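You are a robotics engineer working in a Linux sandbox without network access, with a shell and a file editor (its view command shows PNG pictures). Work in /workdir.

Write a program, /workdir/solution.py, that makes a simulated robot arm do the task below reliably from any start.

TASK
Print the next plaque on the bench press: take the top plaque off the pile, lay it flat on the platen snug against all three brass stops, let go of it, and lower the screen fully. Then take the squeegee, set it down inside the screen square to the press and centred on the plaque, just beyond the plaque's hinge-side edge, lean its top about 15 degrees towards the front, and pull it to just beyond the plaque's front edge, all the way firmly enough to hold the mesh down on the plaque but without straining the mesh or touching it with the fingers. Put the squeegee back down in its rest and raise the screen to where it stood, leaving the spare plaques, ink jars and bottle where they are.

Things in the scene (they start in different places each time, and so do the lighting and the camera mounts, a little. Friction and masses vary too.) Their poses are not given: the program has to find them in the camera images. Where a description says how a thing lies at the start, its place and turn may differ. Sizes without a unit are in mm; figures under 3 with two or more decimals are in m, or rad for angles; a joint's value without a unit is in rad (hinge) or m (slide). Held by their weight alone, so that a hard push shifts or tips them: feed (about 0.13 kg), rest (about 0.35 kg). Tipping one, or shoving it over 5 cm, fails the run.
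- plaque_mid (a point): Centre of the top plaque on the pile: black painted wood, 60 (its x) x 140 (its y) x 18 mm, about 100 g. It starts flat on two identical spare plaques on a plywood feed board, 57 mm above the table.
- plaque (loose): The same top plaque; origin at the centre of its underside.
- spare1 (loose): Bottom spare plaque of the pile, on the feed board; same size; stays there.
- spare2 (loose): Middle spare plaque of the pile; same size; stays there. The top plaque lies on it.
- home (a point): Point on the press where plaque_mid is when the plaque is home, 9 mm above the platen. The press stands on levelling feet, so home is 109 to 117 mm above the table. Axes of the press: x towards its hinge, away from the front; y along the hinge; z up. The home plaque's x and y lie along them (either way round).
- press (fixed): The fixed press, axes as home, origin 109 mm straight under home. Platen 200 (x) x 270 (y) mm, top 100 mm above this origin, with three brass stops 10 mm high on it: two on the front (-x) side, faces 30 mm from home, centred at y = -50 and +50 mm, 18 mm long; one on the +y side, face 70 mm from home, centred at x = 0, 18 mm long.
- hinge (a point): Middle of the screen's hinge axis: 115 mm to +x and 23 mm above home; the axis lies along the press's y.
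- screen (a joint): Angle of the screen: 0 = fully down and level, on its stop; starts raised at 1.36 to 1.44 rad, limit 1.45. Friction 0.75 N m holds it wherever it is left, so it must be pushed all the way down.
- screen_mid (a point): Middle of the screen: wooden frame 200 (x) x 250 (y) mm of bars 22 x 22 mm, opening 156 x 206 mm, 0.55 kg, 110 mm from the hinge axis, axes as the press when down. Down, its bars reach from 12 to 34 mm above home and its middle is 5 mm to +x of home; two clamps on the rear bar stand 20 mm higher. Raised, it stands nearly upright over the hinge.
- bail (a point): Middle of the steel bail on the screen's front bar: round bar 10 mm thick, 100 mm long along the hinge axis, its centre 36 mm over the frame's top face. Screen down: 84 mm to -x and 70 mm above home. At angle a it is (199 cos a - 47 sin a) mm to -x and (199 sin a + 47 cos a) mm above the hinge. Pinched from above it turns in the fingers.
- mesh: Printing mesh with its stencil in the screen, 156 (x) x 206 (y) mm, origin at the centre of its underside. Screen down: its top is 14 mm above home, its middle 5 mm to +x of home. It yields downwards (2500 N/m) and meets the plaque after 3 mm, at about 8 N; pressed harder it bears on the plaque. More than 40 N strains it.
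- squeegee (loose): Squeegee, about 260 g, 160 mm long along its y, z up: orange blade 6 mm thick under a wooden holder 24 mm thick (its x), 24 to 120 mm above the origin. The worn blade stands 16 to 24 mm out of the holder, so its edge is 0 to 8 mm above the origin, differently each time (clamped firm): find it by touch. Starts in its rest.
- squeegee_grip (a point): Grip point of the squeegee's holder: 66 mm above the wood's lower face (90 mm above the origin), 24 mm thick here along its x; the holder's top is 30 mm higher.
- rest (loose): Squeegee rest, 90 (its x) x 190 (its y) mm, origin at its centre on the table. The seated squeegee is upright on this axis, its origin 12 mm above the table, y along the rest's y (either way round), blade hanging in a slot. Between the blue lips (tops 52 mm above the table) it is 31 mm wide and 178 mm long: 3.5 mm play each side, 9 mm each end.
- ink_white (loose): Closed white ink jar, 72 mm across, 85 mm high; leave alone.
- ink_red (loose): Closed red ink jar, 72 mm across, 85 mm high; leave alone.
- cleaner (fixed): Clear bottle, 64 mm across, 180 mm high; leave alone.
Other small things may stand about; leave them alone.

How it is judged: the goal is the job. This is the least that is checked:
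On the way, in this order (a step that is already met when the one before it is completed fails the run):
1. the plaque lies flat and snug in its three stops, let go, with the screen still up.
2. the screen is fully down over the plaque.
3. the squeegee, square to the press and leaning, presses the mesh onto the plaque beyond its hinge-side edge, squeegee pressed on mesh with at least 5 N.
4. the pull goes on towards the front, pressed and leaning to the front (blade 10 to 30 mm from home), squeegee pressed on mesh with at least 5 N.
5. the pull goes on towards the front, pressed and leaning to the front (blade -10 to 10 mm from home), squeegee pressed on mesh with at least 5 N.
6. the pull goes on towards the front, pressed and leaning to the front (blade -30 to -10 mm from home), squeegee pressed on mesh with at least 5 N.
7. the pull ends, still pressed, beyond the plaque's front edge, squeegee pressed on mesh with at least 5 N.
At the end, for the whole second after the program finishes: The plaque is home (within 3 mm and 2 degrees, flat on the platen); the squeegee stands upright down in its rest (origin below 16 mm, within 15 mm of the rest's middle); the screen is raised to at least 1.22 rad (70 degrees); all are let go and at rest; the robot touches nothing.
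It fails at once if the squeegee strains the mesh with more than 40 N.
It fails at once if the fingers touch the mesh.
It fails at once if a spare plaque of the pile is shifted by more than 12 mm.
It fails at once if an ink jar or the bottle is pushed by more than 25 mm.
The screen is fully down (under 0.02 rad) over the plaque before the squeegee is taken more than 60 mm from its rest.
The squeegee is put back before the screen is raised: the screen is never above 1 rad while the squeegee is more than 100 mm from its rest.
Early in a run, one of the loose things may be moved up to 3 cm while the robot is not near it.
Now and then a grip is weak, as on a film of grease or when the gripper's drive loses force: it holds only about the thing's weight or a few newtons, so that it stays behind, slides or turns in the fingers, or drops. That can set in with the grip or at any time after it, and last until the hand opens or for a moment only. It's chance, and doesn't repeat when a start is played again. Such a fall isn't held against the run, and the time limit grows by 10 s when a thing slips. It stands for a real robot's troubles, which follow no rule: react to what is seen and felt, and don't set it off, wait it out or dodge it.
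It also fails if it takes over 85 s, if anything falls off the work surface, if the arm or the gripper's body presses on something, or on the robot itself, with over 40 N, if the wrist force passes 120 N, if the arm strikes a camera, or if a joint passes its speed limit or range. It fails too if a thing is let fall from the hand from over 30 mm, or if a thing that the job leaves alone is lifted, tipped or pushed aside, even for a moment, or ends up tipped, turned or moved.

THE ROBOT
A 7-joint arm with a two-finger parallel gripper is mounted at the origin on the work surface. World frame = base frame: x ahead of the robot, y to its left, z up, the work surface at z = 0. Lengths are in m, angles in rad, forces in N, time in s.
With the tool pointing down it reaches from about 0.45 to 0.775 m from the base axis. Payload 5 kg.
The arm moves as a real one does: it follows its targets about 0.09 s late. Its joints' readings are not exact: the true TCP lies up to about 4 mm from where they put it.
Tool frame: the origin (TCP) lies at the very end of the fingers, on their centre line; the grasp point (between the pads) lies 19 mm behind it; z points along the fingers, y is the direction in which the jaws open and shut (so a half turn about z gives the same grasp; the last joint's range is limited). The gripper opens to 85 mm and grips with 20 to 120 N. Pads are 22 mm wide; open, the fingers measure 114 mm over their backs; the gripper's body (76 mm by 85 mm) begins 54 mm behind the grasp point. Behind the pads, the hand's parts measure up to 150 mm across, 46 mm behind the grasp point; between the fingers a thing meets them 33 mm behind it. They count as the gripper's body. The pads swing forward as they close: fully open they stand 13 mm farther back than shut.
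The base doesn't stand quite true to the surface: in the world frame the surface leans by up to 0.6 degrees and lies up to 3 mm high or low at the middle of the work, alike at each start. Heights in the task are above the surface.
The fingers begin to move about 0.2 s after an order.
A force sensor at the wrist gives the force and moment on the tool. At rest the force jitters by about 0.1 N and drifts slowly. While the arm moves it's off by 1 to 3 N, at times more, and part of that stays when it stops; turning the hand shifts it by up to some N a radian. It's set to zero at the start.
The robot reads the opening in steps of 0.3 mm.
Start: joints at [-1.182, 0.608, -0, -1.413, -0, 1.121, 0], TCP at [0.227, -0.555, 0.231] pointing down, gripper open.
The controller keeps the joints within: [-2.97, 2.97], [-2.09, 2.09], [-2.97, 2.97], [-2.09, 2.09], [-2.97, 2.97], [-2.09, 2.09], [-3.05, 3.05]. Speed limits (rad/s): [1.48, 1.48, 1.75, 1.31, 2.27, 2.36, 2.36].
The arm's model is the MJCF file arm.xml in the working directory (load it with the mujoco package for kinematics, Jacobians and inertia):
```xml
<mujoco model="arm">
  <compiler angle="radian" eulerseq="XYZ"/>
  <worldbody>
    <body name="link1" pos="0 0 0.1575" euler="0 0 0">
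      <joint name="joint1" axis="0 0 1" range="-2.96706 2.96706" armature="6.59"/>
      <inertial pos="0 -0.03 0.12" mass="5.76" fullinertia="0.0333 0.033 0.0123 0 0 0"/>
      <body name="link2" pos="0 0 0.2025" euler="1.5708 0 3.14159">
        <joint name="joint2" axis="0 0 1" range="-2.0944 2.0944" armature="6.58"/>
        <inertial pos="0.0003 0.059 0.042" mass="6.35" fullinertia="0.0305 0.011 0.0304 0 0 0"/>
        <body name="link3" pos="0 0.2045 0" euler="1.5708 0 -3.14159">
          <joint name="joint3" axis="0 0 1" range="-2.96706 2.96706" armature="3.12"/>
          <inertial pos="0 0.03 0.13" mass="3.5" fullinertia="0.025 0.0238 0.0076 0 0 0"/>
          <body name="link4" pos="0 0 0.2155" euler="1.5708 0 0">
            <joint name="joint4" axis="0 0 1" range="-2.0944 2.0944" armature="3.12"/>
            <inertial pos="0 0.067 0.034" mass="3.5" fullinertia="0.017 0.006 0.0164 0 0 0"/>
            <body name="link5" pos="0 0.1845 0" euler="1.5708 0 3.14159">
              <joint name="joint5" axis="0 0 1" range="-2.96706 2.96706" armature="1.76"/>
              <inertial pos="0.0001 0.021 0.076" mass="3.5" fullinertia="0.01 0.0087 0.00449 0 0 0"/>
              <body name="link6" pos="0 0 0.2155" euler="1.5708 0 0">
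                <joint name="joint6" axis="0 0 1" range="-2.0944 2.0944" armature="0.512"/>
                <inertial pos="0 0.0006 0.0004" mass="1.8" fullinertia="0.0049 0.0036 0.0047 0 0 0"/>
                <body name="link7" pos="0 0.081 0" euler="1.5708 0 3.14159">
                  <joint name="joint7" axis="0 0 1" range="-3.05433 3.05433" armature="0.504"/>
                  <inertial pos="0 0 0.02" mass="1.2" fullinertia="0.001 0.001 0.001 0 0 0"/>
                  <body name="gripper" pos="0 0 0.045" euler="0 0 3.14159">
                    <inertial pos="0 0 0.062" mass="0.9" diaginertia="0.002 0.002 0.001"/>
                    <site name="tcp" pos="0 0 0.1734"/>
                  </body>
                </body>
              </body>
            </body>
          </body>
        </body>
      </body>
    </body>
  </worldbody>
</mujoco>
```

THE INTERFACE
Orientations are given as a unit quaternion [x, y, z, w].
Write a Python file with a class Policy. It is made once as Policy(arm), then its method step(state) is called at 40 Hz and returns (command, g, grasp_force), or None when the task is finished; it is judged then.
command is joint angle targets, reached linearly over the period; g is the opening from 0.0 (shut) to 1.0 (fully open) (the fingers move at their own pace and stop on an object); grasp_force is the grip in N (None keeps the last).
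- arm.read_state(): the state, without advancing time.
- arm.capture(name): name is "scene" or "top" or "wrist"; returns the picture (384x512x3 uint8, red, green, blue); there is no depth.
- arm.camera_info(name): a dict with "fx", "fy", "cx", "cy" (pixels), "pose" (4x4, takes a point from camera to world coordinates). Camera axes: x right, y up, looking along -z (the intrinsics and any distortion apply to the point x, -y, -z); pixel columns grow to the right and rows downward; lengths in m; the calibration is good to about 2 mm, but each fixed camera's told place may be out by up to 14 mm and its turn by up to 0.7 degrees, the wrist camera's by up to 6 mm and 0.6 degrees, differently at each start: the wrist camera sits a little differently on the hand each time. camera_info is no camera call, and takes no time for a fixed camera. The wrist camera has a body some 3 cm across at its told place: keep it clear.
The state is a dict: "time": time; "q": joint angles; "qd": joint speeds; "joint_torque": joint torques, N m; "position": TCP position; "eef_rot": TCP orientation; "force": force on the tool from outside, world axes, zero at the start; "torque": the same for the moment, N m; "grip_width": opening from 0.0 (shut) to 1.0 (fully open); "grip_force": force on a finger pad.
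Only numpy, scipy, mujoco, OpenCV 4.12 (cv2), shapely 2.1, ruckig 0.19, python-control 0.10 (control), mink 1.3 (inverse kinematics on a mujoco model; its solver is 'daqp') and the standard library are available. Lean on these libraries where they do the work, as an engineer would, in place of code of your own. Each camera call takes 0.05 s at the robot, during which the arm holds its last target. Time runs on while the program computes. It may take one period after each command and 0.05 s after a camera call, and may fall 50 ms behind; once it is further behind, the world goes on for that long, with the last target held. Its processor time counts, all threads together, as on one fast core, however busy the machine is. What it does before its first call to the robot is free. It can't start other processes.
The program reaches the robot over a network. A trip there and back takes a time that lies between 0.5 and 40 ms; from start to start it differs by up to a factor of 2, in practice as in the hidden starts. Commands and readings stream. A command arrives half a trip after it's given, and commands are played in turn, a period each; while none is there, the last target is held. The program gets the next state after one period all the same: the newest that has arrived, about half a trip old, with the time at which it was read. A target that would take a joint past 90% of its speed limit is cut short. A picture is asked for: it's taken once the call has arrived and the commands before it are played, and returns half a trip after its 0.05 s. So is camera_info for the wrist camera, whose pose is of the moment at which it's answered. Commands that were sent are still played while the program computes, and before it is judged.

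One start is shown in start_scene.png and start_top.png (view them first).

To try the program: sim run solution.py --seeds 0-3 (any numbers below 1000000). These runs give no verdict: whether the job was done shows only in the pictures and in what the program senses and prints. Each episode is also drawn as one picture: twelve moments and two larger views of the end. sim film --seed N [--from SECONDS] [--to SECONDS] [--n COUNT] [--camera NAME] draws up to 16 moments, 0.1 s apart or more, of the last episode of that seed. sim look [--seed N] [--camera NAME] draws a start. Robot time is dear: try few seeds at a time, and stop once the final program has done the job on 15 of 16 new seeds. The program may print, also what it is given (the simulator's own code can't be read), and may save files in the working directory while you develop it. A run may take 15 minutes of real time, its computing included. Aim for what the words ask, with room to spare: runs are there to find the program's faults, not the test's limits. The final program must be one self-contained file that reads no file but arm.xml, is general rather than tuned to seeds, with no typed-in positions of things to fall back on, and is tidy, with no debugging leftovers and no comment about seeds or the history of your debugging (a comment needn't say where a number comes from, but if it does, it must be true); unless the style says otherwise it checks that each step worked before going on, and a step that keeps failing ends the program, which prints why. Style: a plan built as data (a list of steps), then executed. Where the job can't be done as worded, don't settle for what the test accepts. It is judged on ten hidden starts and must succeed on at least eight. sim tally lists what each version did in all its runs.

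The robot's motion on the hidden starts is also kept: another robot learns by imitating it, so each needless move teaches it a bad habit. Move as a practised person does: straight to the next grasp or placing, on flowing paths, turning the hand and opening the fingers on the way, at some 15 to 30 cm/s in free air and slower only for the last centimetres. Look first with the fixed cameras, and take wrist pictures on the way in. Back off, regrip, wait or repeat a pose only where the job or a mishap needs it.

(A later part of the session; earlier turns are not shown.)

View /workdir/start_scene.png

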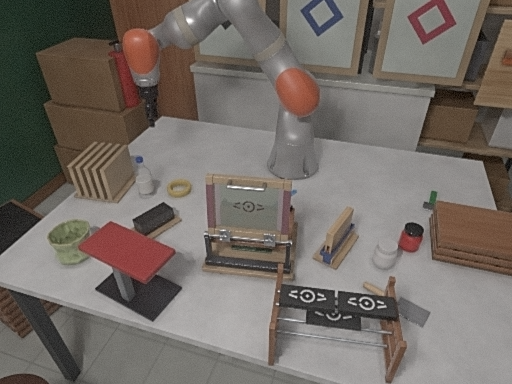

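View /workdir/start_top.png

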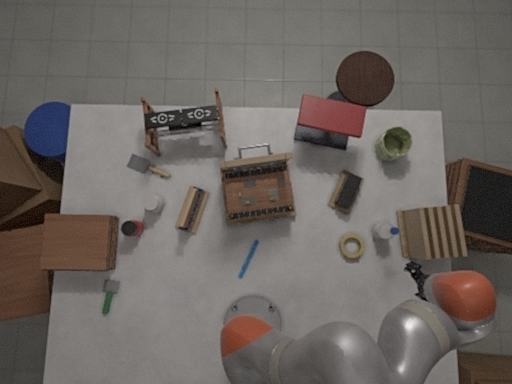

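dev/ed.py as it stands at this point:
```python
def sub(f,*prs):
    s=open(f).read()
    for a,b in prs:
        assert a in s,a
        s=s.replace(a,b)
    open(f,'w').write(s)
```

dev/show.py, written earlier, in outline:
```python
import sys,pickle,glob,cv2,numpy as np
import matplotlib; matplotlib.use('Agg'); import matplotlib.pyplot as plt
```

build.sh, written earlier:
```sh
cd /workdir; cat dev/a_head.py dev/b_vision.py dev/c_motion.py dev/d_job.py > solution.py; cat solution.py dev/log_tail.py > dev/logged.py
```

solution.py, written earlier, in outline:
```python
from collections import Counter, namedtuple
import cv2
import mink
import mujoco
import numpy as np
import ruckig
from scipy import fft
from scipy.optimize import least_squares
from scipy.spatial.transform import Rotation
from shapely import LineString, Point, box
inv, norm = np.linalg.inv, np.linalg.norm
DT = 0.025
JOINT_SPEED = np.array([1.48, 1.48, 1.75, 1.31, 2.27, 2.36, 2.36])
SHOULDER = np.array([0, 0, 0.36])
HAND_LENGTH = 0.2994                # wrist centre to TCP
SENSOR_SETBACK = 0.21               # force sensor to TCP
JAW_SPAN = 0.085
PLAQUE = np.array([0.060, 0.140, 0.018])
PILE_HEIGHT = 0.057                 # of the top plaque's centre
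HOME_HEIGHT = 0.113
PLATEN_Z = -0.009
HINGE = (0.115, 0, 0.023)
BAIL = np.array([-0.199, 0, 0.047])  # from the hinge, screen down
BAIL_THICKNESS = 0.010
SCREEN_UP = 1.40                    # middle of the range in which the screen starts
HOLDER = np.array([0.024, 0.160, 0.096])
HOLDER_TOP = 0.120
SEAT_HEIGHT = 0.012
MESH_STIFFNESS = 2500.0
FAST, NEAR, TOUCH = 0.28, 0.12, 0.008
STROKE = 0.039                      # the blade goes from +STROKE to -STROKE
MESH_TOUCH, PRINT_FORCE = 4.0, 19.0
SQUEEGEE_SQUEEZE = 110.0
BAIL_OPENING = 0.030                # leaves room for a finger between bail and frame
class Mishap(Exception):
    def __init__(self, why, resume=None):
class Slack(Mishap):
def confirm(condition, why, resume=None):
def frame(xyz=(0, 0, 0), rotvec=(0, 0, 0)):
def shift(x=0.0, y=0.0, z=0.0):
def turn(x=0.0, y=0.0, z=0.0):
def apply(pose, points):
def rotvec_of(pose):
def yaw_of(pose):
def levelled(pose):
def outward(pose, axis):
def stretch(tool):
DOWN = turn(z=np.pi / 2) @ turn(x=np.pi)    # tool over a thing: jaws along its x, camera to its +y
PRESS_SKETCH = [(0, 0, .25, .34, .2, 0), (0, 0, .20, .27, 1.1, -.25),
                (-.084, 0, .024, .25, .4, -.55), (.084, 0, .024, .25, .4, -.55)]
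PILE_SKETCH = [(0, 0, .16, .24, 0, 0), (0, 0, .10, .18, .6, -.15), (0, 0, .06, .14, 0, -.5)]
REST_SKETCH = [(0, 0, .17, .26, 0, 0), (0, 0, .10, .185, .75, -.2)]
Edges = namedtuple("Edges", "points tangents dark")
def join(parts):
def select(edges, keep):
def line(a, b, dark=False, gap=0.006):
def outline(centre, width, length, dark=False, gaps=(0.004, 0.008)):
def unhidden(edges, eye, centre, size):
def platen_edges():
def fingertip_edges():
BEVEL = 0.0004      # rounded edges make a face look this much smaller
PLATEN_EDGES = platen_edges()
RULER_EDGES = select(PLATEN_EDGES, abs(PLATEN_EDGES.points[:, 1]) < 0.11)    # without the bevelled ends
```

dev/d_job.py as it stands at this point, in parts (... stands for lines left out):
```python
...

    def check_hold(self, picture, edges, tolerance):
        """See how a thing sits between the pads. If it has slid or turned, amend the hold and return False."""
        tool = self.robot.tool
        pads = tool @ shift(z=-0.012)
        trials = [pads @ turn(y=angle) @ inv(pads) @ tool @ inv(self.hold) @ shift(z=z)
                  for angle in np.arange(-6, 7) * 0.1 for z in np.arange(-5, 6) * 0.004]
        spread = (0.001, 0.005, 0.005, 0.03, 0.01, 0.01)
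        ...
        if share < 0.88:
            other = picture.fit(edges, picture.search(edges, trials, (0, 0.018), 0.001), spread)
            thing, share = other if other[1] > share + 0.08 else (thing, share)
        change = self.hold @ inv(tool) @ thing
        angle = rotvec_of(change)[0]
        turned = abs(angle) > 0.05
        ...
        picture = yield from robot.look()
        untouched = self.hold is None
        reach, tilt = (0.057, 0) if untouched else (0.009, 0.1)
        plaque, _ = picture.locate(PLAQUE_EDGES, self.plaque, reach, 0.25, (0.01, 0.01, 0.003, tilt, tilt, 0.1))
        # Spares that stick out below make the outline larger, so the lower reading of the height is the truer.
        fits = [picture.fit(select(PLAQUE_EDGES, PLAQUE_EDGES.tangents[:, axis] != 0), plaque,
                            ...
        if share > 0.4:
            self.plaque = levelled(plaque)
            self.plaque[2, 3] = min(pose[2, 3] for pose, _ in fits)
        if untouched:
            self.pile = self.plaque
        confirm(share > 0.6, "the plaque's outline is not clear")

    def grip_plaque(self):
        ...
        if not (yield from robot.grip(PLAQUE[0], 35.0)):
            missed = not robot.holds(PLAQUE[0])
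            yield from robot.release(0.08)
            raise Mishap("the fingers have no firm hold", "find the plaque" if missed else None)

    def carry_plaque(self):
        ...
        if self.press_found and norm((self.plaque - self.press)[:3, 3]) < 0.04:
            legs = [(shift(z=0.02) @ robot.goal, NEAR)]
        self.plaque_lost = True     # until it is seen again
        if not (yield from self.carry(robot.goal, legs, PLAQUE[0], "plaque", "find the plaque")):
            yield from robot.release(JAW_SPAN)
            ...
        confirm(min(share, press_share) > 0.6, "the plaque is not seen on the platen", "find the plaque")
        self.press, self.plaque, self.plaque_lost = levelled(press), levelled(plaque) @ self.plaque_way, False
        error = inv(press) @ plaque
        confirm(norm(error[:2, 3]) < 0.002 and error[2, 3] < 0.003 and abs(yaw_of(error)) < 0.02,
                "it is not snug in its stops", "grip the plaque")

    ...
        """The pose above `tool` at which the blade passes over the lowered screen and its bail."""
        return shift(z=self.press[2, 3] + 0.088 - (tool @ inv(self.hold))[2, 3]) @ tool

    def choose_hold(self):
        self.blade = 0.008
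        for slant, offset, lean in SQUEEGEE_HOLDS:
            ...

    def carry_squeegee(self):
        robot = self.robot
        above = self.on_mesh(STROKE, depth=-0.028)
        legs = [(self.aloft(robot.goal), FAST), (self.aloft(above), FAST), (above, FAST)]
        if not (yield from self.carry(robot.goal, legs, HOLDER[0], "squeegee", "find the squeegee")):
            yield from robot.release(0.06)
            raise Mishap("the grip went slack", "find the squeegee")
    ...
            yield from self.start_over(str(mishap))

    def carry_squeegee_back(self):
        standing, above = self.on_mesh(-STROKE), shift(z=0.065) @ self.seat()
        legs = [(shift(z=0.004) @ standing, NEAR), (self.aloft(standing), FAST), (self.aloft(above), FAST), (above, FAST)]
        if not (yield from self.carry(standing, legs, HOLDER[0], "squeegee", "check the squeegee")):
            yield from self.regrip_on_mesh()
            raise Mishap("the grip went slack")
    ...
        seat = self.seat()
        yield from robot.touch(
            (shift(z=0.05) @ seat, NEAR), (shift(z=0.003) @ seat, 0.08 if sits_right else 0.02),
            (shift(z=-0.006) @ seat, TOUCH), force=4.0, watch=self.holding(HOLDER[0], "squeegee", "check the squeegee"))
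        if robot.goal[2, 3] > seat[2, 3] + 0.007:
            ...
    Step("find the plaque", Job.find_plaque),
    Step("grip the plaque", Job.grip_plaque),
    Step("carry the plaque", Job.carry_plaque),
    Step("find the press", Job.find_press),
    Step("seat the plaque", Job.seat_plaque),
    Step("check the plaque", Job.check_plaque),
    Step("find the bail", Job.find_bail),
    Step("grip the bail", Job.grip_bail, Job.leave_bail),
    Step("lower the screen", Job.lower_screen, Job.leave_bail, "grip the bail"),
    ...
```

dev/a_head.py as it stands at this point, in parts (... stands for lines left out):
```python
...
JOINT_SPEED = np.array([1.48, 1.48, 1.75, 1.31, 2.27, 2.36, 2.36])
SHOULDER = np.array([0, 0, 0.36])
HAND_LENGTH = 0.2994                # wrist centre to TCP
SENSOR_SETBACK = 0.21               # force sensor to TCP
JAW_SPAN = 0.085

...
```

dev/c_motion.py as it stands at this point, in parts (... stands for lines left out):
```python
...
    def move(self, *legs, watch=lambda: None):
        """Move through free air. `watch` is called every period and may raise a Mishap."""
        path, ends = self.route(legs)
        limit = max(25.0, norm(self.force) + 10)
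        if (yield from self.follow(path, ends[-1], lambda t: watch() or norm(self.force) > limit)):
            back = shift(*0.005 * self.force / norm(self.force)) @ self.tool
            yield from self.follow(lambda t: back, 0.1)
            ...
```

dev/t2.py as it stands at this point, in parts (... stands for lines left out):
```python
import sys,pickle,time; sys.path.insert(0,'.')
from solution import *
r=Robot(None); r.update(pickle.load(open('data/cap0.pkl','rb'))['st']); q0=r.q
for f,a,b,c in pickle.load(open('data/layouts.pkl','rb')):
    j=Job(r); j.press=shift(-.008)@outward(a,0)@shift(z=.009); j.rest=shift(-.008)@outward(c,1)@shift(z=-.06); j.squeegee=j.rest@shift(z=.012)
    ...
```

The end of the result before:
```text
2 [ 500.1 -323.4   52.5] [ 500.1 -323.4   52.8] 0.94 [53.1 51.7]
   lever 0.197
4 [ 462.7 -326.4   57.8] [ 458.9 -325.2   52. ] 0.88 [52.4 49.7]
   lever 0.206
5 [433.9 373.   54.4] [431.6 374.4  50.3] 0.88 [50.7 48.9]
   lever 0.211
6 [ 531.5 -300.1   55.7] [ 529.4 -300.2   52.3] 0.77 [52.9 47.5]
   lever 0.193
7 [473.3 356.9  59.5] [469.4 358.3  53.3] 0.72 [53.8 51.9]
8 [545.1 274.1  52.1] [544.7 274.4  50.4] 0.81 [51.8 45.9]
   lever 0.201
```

```bash
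cd /workdir; python - <<'E'
import sys; sys.path.insert(0,'dev')
from ed import sub
s=open('dev/d_job.py').read()
a=s.index("        plaque, _ = picture.locate(PLAQUE_EDGES, self.plaque"); b=s.index("        if untouched:\n")
s=s[:a]+'''        spread = (0.005, 0.005, 0.008, tilt, tilt, 0.05)
        plaque, _ = picture.locate(PLAQUE_EDGES, self.plaque, reach, 0.25, spread)
        plaque, share = picture.fit(PLAQUE_EDGES, plaque, spread, innermost=True)   # spares may stick out below it
        if share > 0.3:
            self.plaque = levelled(plaque)
'''+s[b:]
open('dev/d_job.py','w').write(s)
sub('dev/d_job.py',('''share > 0.6, "the plaque's outline''','''share > 0.5, "the plaque's outline'''))
sub('dev/a_head.py',("SETBACK = 0.21","SETBACK = 0.20"))
E
sed -i '/^TRIES=2/d' dev/log_tail.py
cat > dev/sum.py <<'E'
import sys,pickle; sys.path[:0]=['.','dev']
from solution import *
from show import load
np.set_printoptions(suppress=True,linewidth=200)
for n in sys.argv[1:]:
    L=load(n); G=lambda k:np.array([s[0][k] for s in L['st']]); t=G('time'); F=G('force'); P=apply(inv(L['press']),G('position'))*1e3
    st=L['steps']+[(99,'')]; out=[]
    for (a,name),(b,_) in zip(st,st[1:]):
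        m=(t>=a)&(t<=b)
        if not m.any(): continue
        pk=norm(F[m],axis=1).max()
        if pk>30 or (pk>8 and name.startswith(('find the pl','find the bail'))): out.append(f'{name}:{pk:.0f}N')
        if name.startswith('pull'):
            k=m&(P[:,0]<P[m][-1,0]+76.5); out.append(f'stroke {F[k,2].min()+2.5:.0f}..{F[m,2].max()+2.5:.0f}N')
    c=[p[6] for p in L['pics'] if p[0]=='check the plaque']
    if len(c)>1: e=inv(c[-2])@c[-1]; out.append(f'plaque {(e[:3,3]*1e3).round(1)} {np.degrees(yaw_of(e)):.2f}')
    c=[p[6] for p in L['pics'] if p[0]=='check the squeegee']
    if len(c)>1: e=inv(c[-2])@c[-1]; out.append(f'sq {(e[:3,3]*1e3).round(1)}')
    print(n,*out,'q',' '.join(f'{p[7]*100:.0f}' for p in L['pics']),sep=' | ')
E
sh dev/build.sh; sim run dev/logged.py --seeds 58,18,3,14 | grep -v -e '  fit' -e 'w=.*scr=[0-9.]*$'; python dev/sum.py 9 10 11 12
```

```text
seed 58: ran (52.51 s, 0.42 s of it while the program computed)
  peaks (forces smoothed over 0.04 s; joint_speed as a share of its limit): {'wrist_N': 20.58, 'joint_speed': 0.84}
  printed:
    log data/logs/9_9a.pkl
       touch True t=10.03 in press [ 5.  -5.6 -4.7] F=[-0.1  1.   1.8]
       touch True t=10.60 in press [ 0.9 -5.6 -4. ] F=[ 6.9  0.9 -1.7]
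       touch True t=11.38 in press [ 1.   1.1 -4. ] F=[-1.3 -9.7  0.1]
       touch False t=24.38 in press [  85.3 -318.7    2.4] F=[0.1 0.8 1.3]
    Trying again to carry the squeegee: the grip went slack.
       touch True t=34.68 in press [ 39.   38.  106.6] F=[-0.6  1.4  3. ]
    34.68 pull the squeegee w=22.5 scr=0.000 hold [  0.  -38.   93.9] [42. -0.  0.] lean 12.0 blade -0.4
       touch True t=43.06 in press [  81.  -318.1    3. ] F=[-1.7  1.1  3.7]
    The plaque is printed.
seed 18: ran (44.47 s, 0.47 s of it while the program computed)
  peaks (forces smoothed over 0.04 s; joint_speed as a share of its limit): {'wrist_N': 41.62, 'joint_speed': 0.75}
  printed:
    log data/logs/12_ac.pkl
       touch True t=10.16 in press [ 5.  -6.2 -5.4] F=[ 0.3 -0.9  1.7]
       touch True t=10.68 in press [ 1.4 -6.1 -4.7] F=[ 5.6 -1.7 -1.5]
       touch True t=11.48 in press [ 1.5  0.8 -4.8] F=[ -1.5 -10.6  -0.3]
       touch True t=28.86 in press [ 39.   55.9 112. ] F=[-0.1 -0.3  0.8]
    Trying again to set the blade down: the squeegee slipped in the fingers.
       touch True t=32.14 in press [ 39.   38.  106.2] F=[0.2 0.7 2.3]
    32.14 pull the squeegee w=22.5 scr=0.000 hold [  0.  -38.   93.9] [42. -0.  0.] lean 12.0 blade 0.0
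       touch True t=39.99 in press [ -15.1 -337.9   35.9] F=[ 6.3 -0.5 29.6]
    Trying again to seat the squeegee: the hand ran into something.
       touch True t=40.87 in press [ -15.  -337.9   33.7] F=[ 5.4  0.7 31.7]
    Trying again to seat the squeegee: the hand ran into something.
       touch True t=42.99 in press [ -12.6 -337.2   15.9] F=[-0.6 -1.2 13.3]
    Stopped: could not seat the squeegee: the hand ran into something.
seed 3: ran (38.9 s, 0.45 s of it while the program computed)
  peaks (forces smoothed over 0.04 s; joint_speed as a share of its limit): {'wrist_N': 21.34, 'joint_speed': 0.73}
  printed:
    log data/logs/10_08.pkl
       touch True t=7.82 in press [ 5.  -5.  -6.4] F=[-2.3  0.1 12.5]
       touch True t=8.57 in press [-1.4 -5.  -5.7] F=[ 5.4  0.4 -2. ]
       touch True t=9.02 in press [-1.3 -2.2 -5.7] F=[ 0.6 -9.5 -0.5]
       touch True t=23.46 in press [ 39.    0.  106.3] F=[-0.1  0.9  0.6]
    23.46 pull the squeegee w=22.2 scr=0.000 hold [ 0. -0. 90.] [0. 0. 0.] lean 15.0 blade -3.9
       touch True t=30.62 in press [ -2.7 231.1  -8.4] F=[-3.6 -1.7 11. ]
    The plaque is printed.
seed 14: ran (40.3 s, 0.41 s of it while the program computed)
  peaks (forces smoothed over 0.04 s; joint_speed as a share of its limit): {'wrist_N': 29.09, 'joint_speed': 0.73}
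  printed:
    log data/logs/11_1f.pkl
       touch True t=9.66 in press [ 5.  -5.  -5.3] F=[-0.  -0.5  2. ]
       touch True t=10.16 in press [ 1.8 -5.  -4.5] F=[ 7.1  1.1 -1.8]
       touch True t=10.91 in press [ 1.9  1.4 -4.6] F=[ 1.5 -8.1 -0.5]
       touch True t=25.21 in press [ 39.    0.  101.2] F=[-1.   0.6  1.6]
    25.21 pull the squeegee w=22.2 scr=0.000 hold [ 0. -0. 90.] [0. 0. 0.] lean 15.0 blade 1.2
       touch True t=32.23 in press [ -65.5 -260.4   -6.8] F=[-2.8  0.1 10. ]
    The plaque is printed.
seed 3 drawn, picture: /workdir/pics/film_26_3.png
seed 14 drawn, picture: /workdir/pics/film_26_14.png
seed 18 drawn, picture: /workdir/pics/film_26_18.png
seed 58 drawn, picture: /workdir/pics/film_26_58.png
4 run
9 | stroke 21..23N | plaque [0.3 0.8 2.7] -0.00 | sq [-0.2 -0.2 11.9] | q | 100 75 75 100 87 94 100 94 99 100 84 75 100 97 96 98
10 | stroke 14..20N | plaque [-0.  -1.3  1.6] -0.18 | sq [-0.1 -0.  13.6] | q | 100 100 94 100 73 97 100 95 97 100 100 100 95 100
11 | lower the screen:38N | stroke 15..21N | grip the bail again:37N | plaque [0.5 1.2 1.8] -0.19 | sq [-0.2  1.5 14.9] | q | 100 100 100 100 67 100 100 98 99 99 97 100 93 95
12 | stroke 20..22N | seat the squeegee:53N | seat the squeegee:52N | plaque [0.3 0.8 0.8] -0.18 | q | 97 97 86 97 67 99 100 97 80 100 61 84 69 76 85 75 90 65 67 63 72
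```

```bash
cd /workdir; python dev/show.py 12 22 44; python - <<'E'
import sys; sys.path[:0]=['.','dev']
from solution import *
from show import load
np.set_printoptions(suppress=True)
for n in ('12','9'):
 for name,im,pose,clear,e,g,p,q,uv,tool in load(n)['pics'][8:]:
    c=squeegee_grip(np.radians(-42),-.048)@inv(tool)@p; print(name,(c[:3,3]*1e3).round(1),np.degrees(rotvec_of(c)).round(1),round(q,2))
E
```

View /workdir/pics/m.png

View /workdir/pics/w.png

```text
find the squeegee [ 11.8 108.9 -86.6] [42.   0.6 -1.4] 0.8
find the squeegee [ 12.1 101.1 -75.3] [42.   0.5 -1.4] 1.0
set the blade down [ 0.1  2.8 -7.6] [-3.6 -0.1  0.1] 0.61
set the blade down [  0.2 -10.8 -10.5] [-16.6  -0.   -0.3] 0.84
set the blade down [  0.5  -9.2 -11.9] [-16.8  -0.2  -0.2] 0.69
set the blade down [  0.2  -7.5 -12.8] [-18.4  -0.   -0.3] 0.76
set the blade down [-0.  -0.  -0.5] [ 0.6 -0.   0.2] 0.85
set the blade down [  0.2 -14.5  -1.9] [-12.1  -0.1  -0.3] 0.75
seat the squeegee [-0.1  1.  -0.9] [-0.6 -0.1  0.2] 0.9
seat the squeegee [-0.1 -0.  -0.7] [-0.6 -0.   0.3] 0.65
seat the squeegee [ -0.2 -24.8   8.6] [-16.9  -0.2  -0.5] 0.67
seat the squeegee [-0.1 -0.  -0.7] [-0.7 -0.   0.3] 0.63
seat the squeegee [ -0.2 -26.3   9.8] [-16.7  -0.2  -0.5] 0.72
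find the squeegee [  6.8 106.6 -87.2] [42.  -0.4  1. ] 0.99
find the squeegee [  7.2  99.2 -73.4] [42.  -0.4  1. ] 1.0
find the squeegee [ -0.3 103.8 -86.8] [42. -0.  0.] 0.84
find the squeegee [ -2.4  96.1 -73.6] [42.  -0.2  0.5] 0.75
set the blade down [ 0.2 -1.  -0.5] [-0.2  0.1 -0.3] 1.0
seat the squeegee [ 0.2 -1.   0.5] [-0.8  0.2 -0. ] 0.97
check the squeegee [ -0.5 104.8 -87.1] [42.  0.  0.] 0.96
check the squeegee [ -0.7  96.7 -78.4] [42.   0.1 -0.1] 0.98
```

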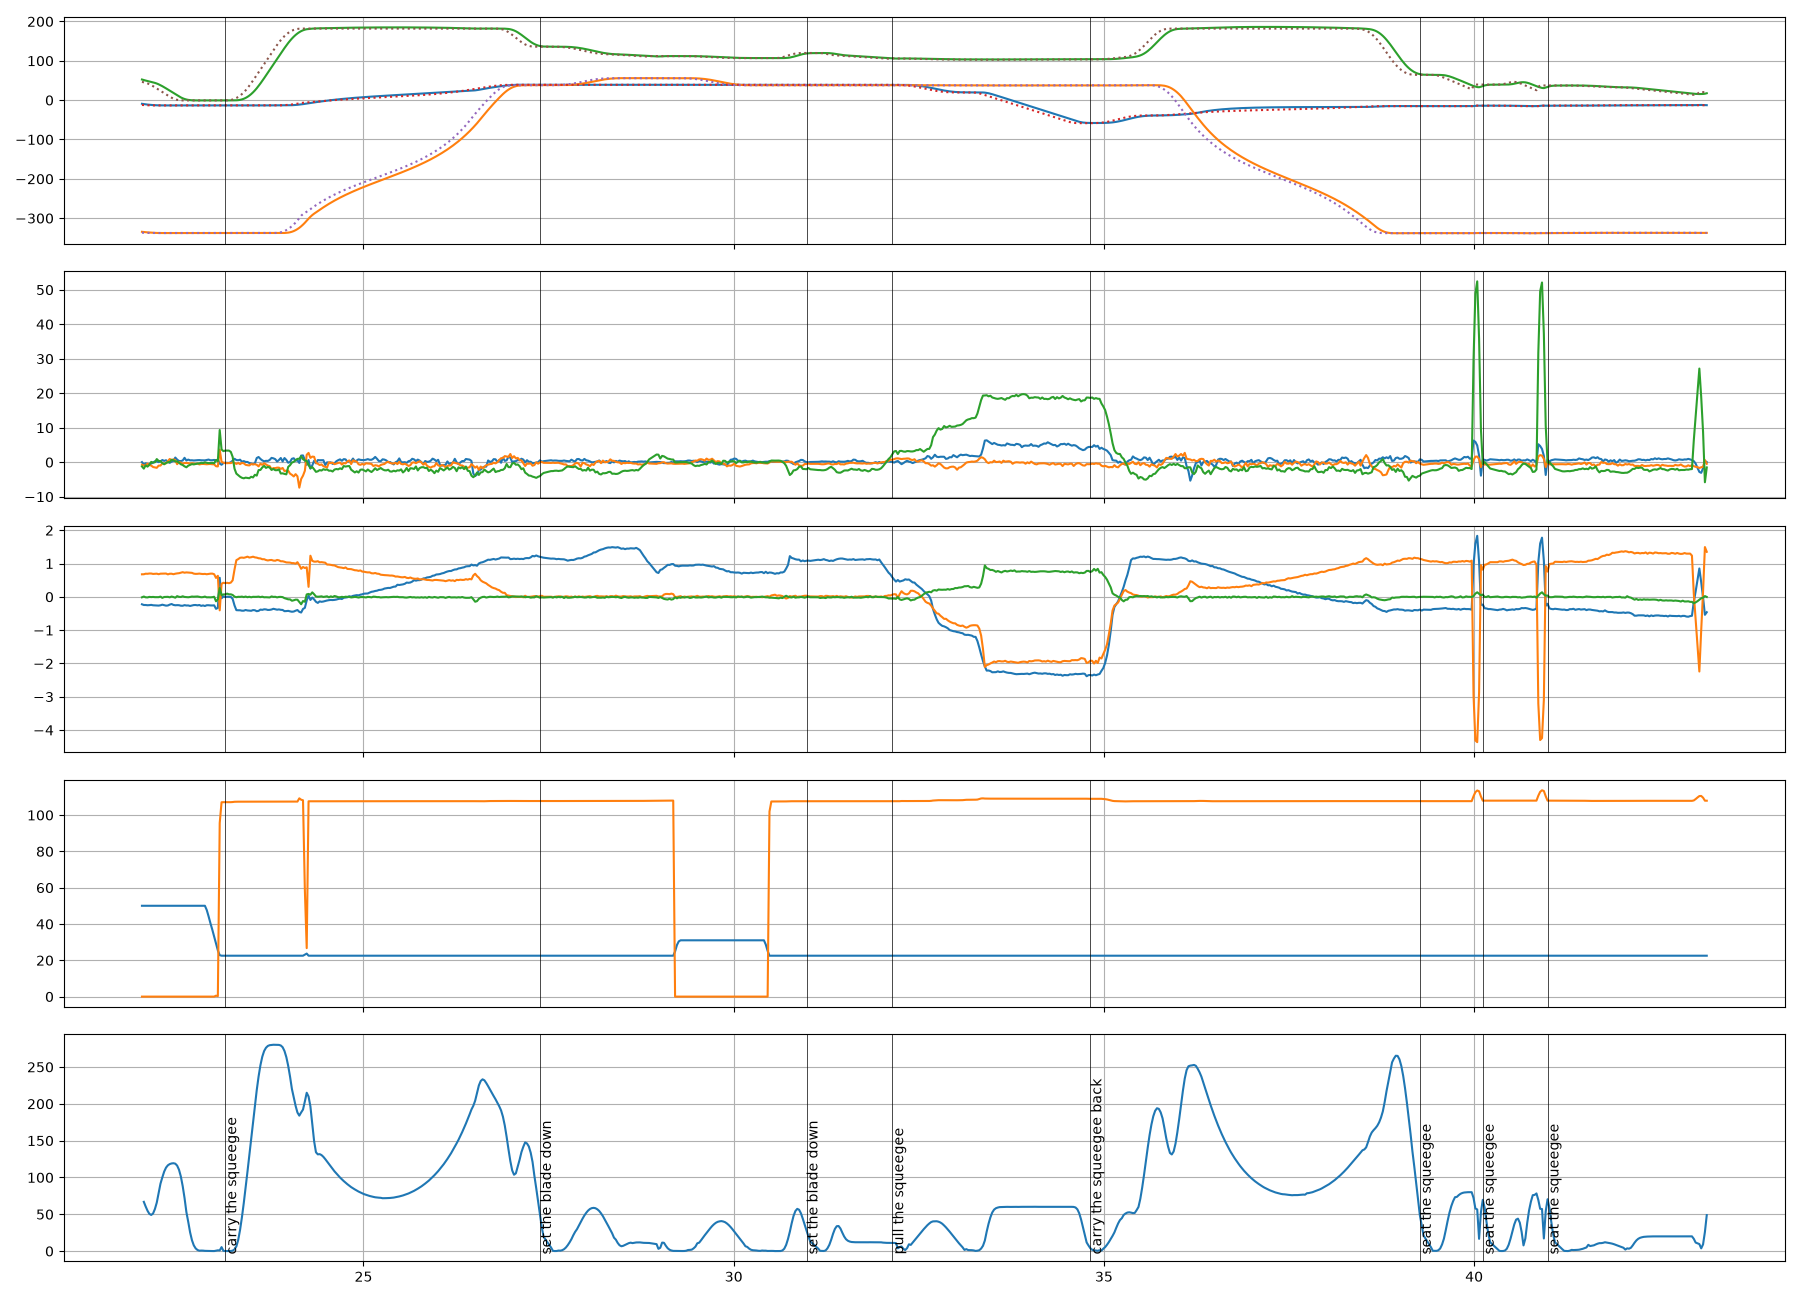

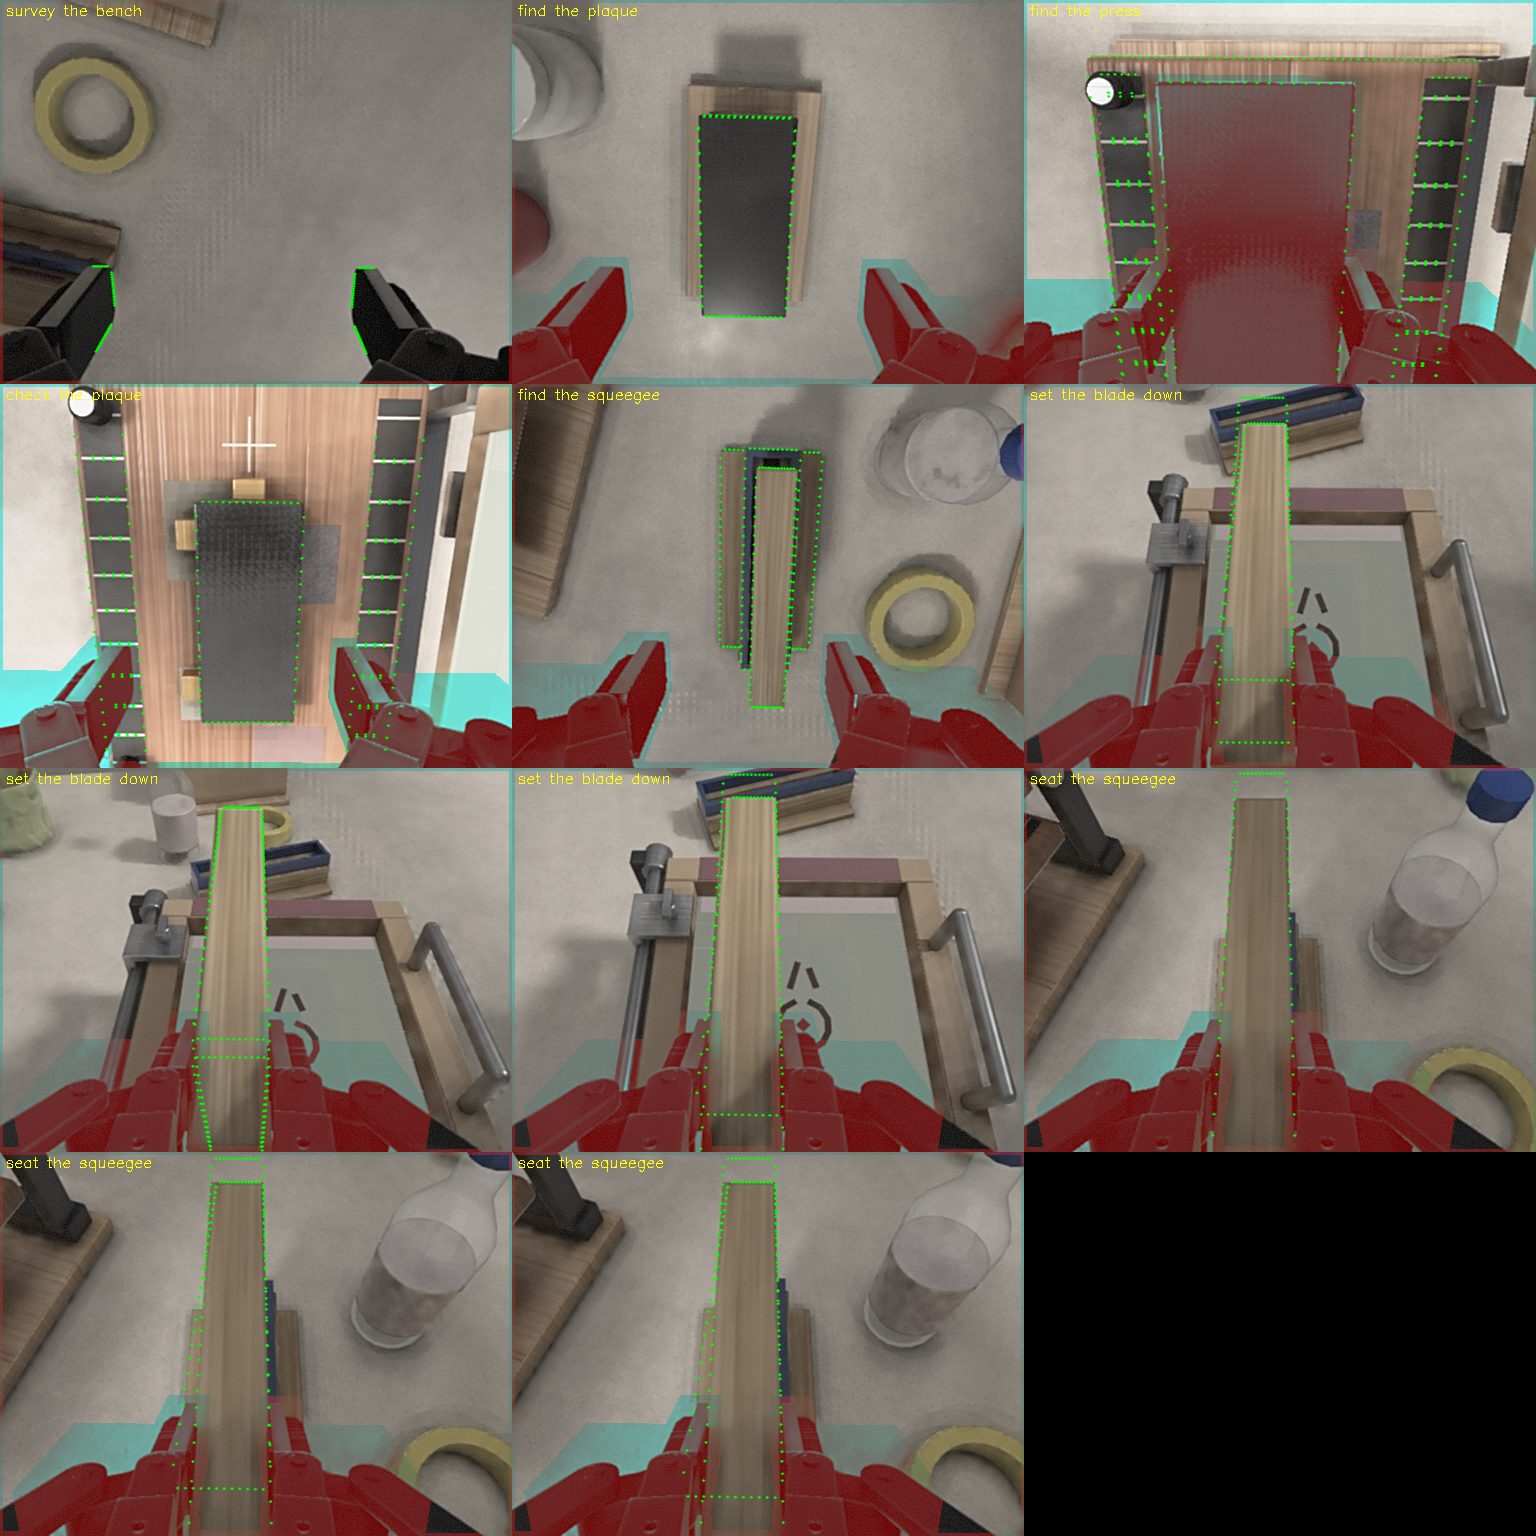

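```bash
cd /workdir; python - <<'E'
import sys; sys.path.insert(0,'dev')
from ed import sub
s=open('dev/d_job.py').read()
a=s.index("        tool = self.robot.tool\n        pads"); b=s.index("        change = self.hold @ inv(tool)")
s=s[:a]+'''        tool = self.robot.tool
        thing, share = picture.in_hand(edges, tool @ shift(z=-0.012), tool @ inv(self.hold))
'''+s[b:]
open('dev/d_job.py','w').write(s)
s=open('dev/b_vision.py').read().rstrip()+'''

    def in_hand(self, edges, pads, guess):
        """Locate a long thing that may have slid or turned between the pads: its sides give its
        height and tilt, and then its end shows how far it has moved lengthwise."""
        sides = select(edges, edges.tangents[:, 1] != 0)
        spread = (0.001, 0, 0.01, 0.2, 0, 0.01)
        thing, share = self.fit(sides, guess, spread)
        if share < 0.9:
            trials = [pads @ turn(y=angle) @ inv(pads) @ guess @ shift(z=z)
                      for angle in np.arange(-7, 8) * 0.09 for z in np.arange(-6, 7) * 0.0035]
            others = [self.fit(sides, pose, spread) for _, pose in self.rank(sides, trials, (0.001, 0), 0.0005, 1.2)[:3]]
            thing, share = max([(thing, share + 0.08), *others], key=lambda find: find[1])
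        thing = self.search(edges, [thing], (0, 0.035), 0.0005, 1.2)
        return self.fit(edges, thing, (0.001, 0.005, 0.002, 0.02, 0, 0.01))


'''
open('dev/b_vision.py','w').write(s)
sub('dev/c_motion.py',("""        limit = max(25.0, norm(self.force) + 10)
""",""),("watch() or norm(self.force) > limit","watch() or (t > 0.3 and norm(self.force) > 25)"))
sub('dev/d_job.py',("< 0.002 and error[2, 3] < 0.003","< 0.0023 and error[2, 3] < 0.0045"),
("""    def choose_hold""",'''    def over_screen(self, start, end):
        """Legs that take the squeegee up, across and down, swinging out where the elbow needs it."""
        a, b = self.aloft(start), self.aloft(end)
        middle = frame((a + b)[:3, 3] / 2, rotvec_of(b @ inv(a)) / 2) @ turn(*rotvec_of(a))
        out = (apply(middle, (0, 0, -HAND_LENGTH)) - SHOULDER) * (0.46 / stretch(middle) - 1)
        between = [shift(*out) @ middle] if stretch(middle) < 0.42 else []
        return [(pose, FAST) for pose in (a, *between, b, end)]

    def choose_hold'''),("""        above = self.on_mesh(STROKE, depth=-0.028)
        legs = [(self.aloft(robot.goal), FAST), (self.aloft(above), FAST), (above, FAST)]
""","""        legs = self.over_screen(robot.goal, self.on_mesh(STROKE, depth=-0.04))
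"""),("""        standing, above = self.on_mesh(-STROKE), shift(z=0.065) @ self.seat()
        legs = [(shift(z=0.004) @ standing, NEAR), (self.aloft(standing), FAST), (self.aloft(above), FAST), (above, FAST)]
""","""        standing = self.on_mesh(-STROKE)
        legs = [(shift(z=0.004) @ standing, NEAR), *self.over_screen(standing, shift(z=0.075) @ self.seat())]
"""))
E
sh dev/build.sh; cat > dev/t8.py <<'E'
import sys,pickle,time; sys.path[:0]=['.','dev']
from solution import *
from show import load
np.set_printoptions(suppress=True)
info=pickle.load(open('data/cap0.pkl','rb'))['wrist'][1]; rng=np.random.default_rng(1)
for n in sys.argv[1:]:
  L=load(n); last=None; H={}
  for name,im,pose,clear,e,g,p,q,uv,tool in L['pics']:
    if np.array_equal(im,last) or name not in('find the press','set the blade down','seat the squeegee','pull the squeegee'): continue
    last=im; P=Picture(im,info,pose); pl=name=='find the press'; w=.0585 if pl else .0222
    for side in (-1, 1):
        finger = tool @ shift(y=side * w / 2, z=-0.013 * (w / JAW_SPAN) ** 2.5)
        P.ignore(finger @ shift(y=side * 0.006, z=-0.019), (0.024, 0.015, 0.040)); P.ignore(finger @ shift(y=side * 0.015, z=-0.052), (0.040, 0.034, 0.030))
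    P.ignore(tool @ shift(z=-0.094), (0.040, 0.060, 0.032));P.ignore(tool @ shift(z=-0.110), (0.078, 0.100, 0.020))
    h=H.setdefault(pl,inv(g)@tool); pads=tool@shift(z=-.012); o=[]
    for k in range(4):
        g=pads@frame(rng.uniform(-1,1,3)*(.006,0,.012)*(k>0),(0,rng.uniform(-.3,.3)*(k>0),0))@inv(pads)@tool@inv(h); t=time.time()
        r,s=P.in_hand(PLAQUE_EDGES if pl else holder_edges(P.eye_in(g)),pads,g); c=h@inv(tool)@r
        o.append(f'{c[1,3]*1e3:5.1f} {c[2,3]*1e3:5.1f} {np.degrees(rotvec_of(c)[0]):5.1f} q{s:.2f}'+(f' {time.time()-t:.2f}s' if k==0 else ''))
    print(f'{n:3}{name[:12]:13}',' | '.join(o))
E
python dev/t8.py 2 4 5 6 7 8 9 10 11 12; python dev/show.py 9 22 26
```

View /workdir/pics/m.png

```text
2  find the pre    0.7   0.1  -0.5 q1.00 0.07s |   0.7   0.1  -0.4 q1.00 |   0.7   0.2  -0.5 q1.00 |   0.7   0.1  -0.5 q1.00
2  set the blad   -0.2  -0.3  -0.5 q1.00 0.02s |   6.0  -0.7  -0.0 q0.56 |  -0.0  -0.4  -0.4 q1.00 |   0.8  -0.8  -0.0 q1.00
2  seat the squ    7.9  -5.0   3.2 q0.88 0.06s |  -5.3   7.0  -3.0 q0.87 | -10.1   9.1  -5.4 q0.80 |   9.8  -5.4   4.1 q0.95
4  find the pre   -2.4  -5.1  -0.6 q1.00 0.05s |  -2.3  -6.1   0.6 q0.90 |  -2.3  -6.0   0.5 q0.90 |  -2.2  -6.4   1.0 q0.94
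4  set the blad    0.1  -3.0   0.3 q1.00 0.02s |  -1.4  -2.4  -0.4 q1.00 |   1.9  -3.8   1.1 q1.00 |   7.7  -5.6   3.9 q1.00
4  set the blad    0.5  -3.1   0.5 q0.97 0.06s |   0.0  -2.9   0.2 q0.97 |   1.0  -3.3   0.7 q0.97 |   0.4  -3.0   0.4 q0.97
4  set the blad    0.5   1.2   0.2 q1.00 0.02s |   6.2  -1.1   2.9 q0.74 |   0.0   1.4   0.0 q1.00 |  -0.3   1.5  -0.2 q1.00
4  seat the squ   30.6  -7.9  13.8 q0.91 0.07s |  70.1  -6.0  30.2 q0.55 |  28.4  -7.4  12.9 q0.94 |  29.4  -7.4  13.3 q0.94
5  find the pre   -1.2  -3.7  -0.9 q1.00 0.07s |  -1.2  -3.9  -0.6 q1.00 |  -1.2  -3.6  -1.1 q1.00 |  10.4  -3.8  -1.3 q0.91
5  set the blad    1.4   0.0   0.0 q1.00 0.02s |   2.3  -0.4   0.6 q1.00 |   1.7  -0.1   0.2 q1.00 |   3.2  -0.8   1.1 q1.00
5  seat the squ   -8.4   7.1  -4.9 q0.94 0.07s | -12.9   9.9  -7.8 q0.94 |  -7.8   6.6  -4.5 q0.94 |  -8.5   7.1  -4.9 q0.94
6  find the pre   -2.1  -0.1  -0.8 q1.00 0.07s |  -2.1  -0.3  -0.5 q1.00 |  -2.1  -0.1  -0.8 q1.00 |  -2.1  -0.3  -0.5 q1.00
6  set the blad   -3.3 -14.7  12.2 q0.92 0.07s |  14.4 -10.8  12.2 q0.85 |   0.5 -13.8  12.2 q0.81 |  14.5 -10.8  12.2 q0.88
6  pull the squ    5.6  -5.9   3.2 q0.87 0.07s |   6.1  -5.8   3.2 q0.89 |   5.2  -4.8   2.5 q0.87 |   6.2  -5.8   3.2 q0.89
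6  set the blad   -0.6 -13.3  -2.0 q0.81 0.07s |  20.9 -19.6  15.0 q0.73 |   0.3 -11.3  -0.2 q0.86 |   8.4 -48.5  21.2 q0.73
6  seat the squ    0.6 -27.3  16.2 q0.75 0.06s |   1.4 -27.0  16.3 q0.75 |  17.9 -44.8  21.2 q0.83 |   3.5 -10.5  -0.0 q0.89
7  find the pre   -3.5  -7.7   0.3 q1.00 0.06s |  -3.4  -8.2   0.9 q1.00 |  -3.4  -8.0   0.6 q1.00 |  -3.4  -8.0   0.6 q1.00
7  find the pre   -0.2  -1.6   0.7 q0.96 0.06s |  -0.4  -0.7  -0.6 q0.96 |  -0.1  -1.8   1.0 q0.96 |  -0.2  -1.6   0.7 q0.96
8  find the pre    4.5  -0.4  -0.6 q1.00 0.06s |   4.6  -1.1   0.4 q1.00 |   0.9  -0.1  -1.0 q1.00 |   4.5  -0.5  -0.4 q1.00
8  set the blad    3.4   0.5   0.2 q0.94 0.07s |   1.6   1.4  -0.7 q0.94 |   2.6   1.2  -0.2 q0.61 | -51.0  41.4 -47.8 q0.75
8  seat the squ   -2.3   2.3  -0.8 q1.00 0.02s |  -9.7   6.5  -4.5 q1.00 |  -2.6   2.5  -0.9 q1.00 |  -6.3   4.4  -2.8 q0.55
9  find the pre   -0.4  -2.1   0.0 q1.00 0.06s |  -0.5  -1.5  -0.7 q1.00 |  -0.4  -2.1   0.1 q1.00 |  -0.3  -2.2   0.2 q1.00
9  set the blad   27.1  -0.8  -1.0 q0.80 0.02s |  -0.8  -0.4  -0.8 q1.00 |  28.8  -0.5  -0.3 q0.85 |  27.5  -0.7  -0.8 q0.80
9  seat the squ   30.3   0.2  -1.4 q0.76 0.02s |  23.5   0.2  -1.4 q0.85 |  26.1   0.3  -1.5 q0.83 |  30.5   0.2  -1.4 q0.81
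10 find the pre    0.3  -0.2  -0.6 q1.00 0.07s |   0.4  -0.5  -0.2 q1.00 |   0.4  -0.4  -0.4 q1.00 |   0.3   0.2  -1.2 q1.00
10 set the blad   -2.4  -1.8  -0.0 q1.00 0.02s |  -2.5  -1.7  -0.0 q1.00 |  -9.6 -16.0  -4.7 q0.97 |  -2.2  -1.9   0.1 q1.00
10 seat the squ   -4.4   2.0  -0.8 q1.00 0.02s |  -3.3 -18.2  -1.4 q0.95 |  -5.4   2.5  -1.3 q1.00 |  -5.2   2.4  -1.2 q1.00
11 find the pre   -0.2   0.2  -1.2 q1.00 0.06s |  -0.2   0.2  -1.1 q1.00 |  -0.3   0.2  -1.2 q1.00 |  -0.2   0.1  -1.0 q1.00
11 set the blad   -1.1   0.6  -0.3 q0.97 0.06s |  -0.3   0.2   0.0 q0.97 |  -2.2   1.1  -0.9 q0.97 |  -2.2   1.0  -0.9 q0.58
11 seat the squ   -3.3   3.2   0.5 q1.00 0.02s | -10.3  -3.0  -3.3 q1.00 |  -0.8   2.8   0.9 q0.63 |  -3.4   3.2   0.5 q1.00
12 find the pre    0.1  -1.1  -1.8 q0.97 0.06s |   0.1  -1.0  -1.8 q0.97 |   0.1  -1.1  -1.7 q0.97 |   0.2  -1.4  -1.1 q0.97
12 set the blad    9.4  -8.7  -7.9 q0.69 0.07s |  -4.6 -11.7 -16.6 q0.79 |  -8.9  -8.4 -15.0 q0.79 |  10.7  -9.2  -7.5 q0.63
12 set the blad   -9.0  -8.7 -14.1 q0.70 0.07s | -12.1  -6.5  -9.9 q0.90 | -12.1  -6.5  -9.9 q0.90 | -12.1  -6.5  -9.8 q0.90
12 set the blad    9.4  -1.2  -1.8 q0.69 0.07s |   2.9  -5.6  -9.7 q0.70 |  15.8  -6.8  -8.0 q0.72 |   8.5  -1.6  -2.2 q0.65
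12 seat the squ  -11.4  -0.2  -1.7 q1.00 0.02s | -11.5  -0.2  -1.7 q1.00 | -10.9  -0.5  -1.1 q1.00 | -11.7  -0.1  -1.9 q1.00
12 seat the squ  -11.5  -0.0  -1.5 q0.96 0.07s | -12.0   0.3  -1.9 q0.98 | -12.1   0.3  -2.0 q0.98 | -11.9   0.2  -1.8 q0.98
12 seat the squ  -11.1  -0.3  -1.2 q0.93 0.07s | -11.8   0.1  -1.7 q0.96 | -12.0   0.2  -1.9 q0.96 | -12.2   0.4  -2.1 q0.96
```

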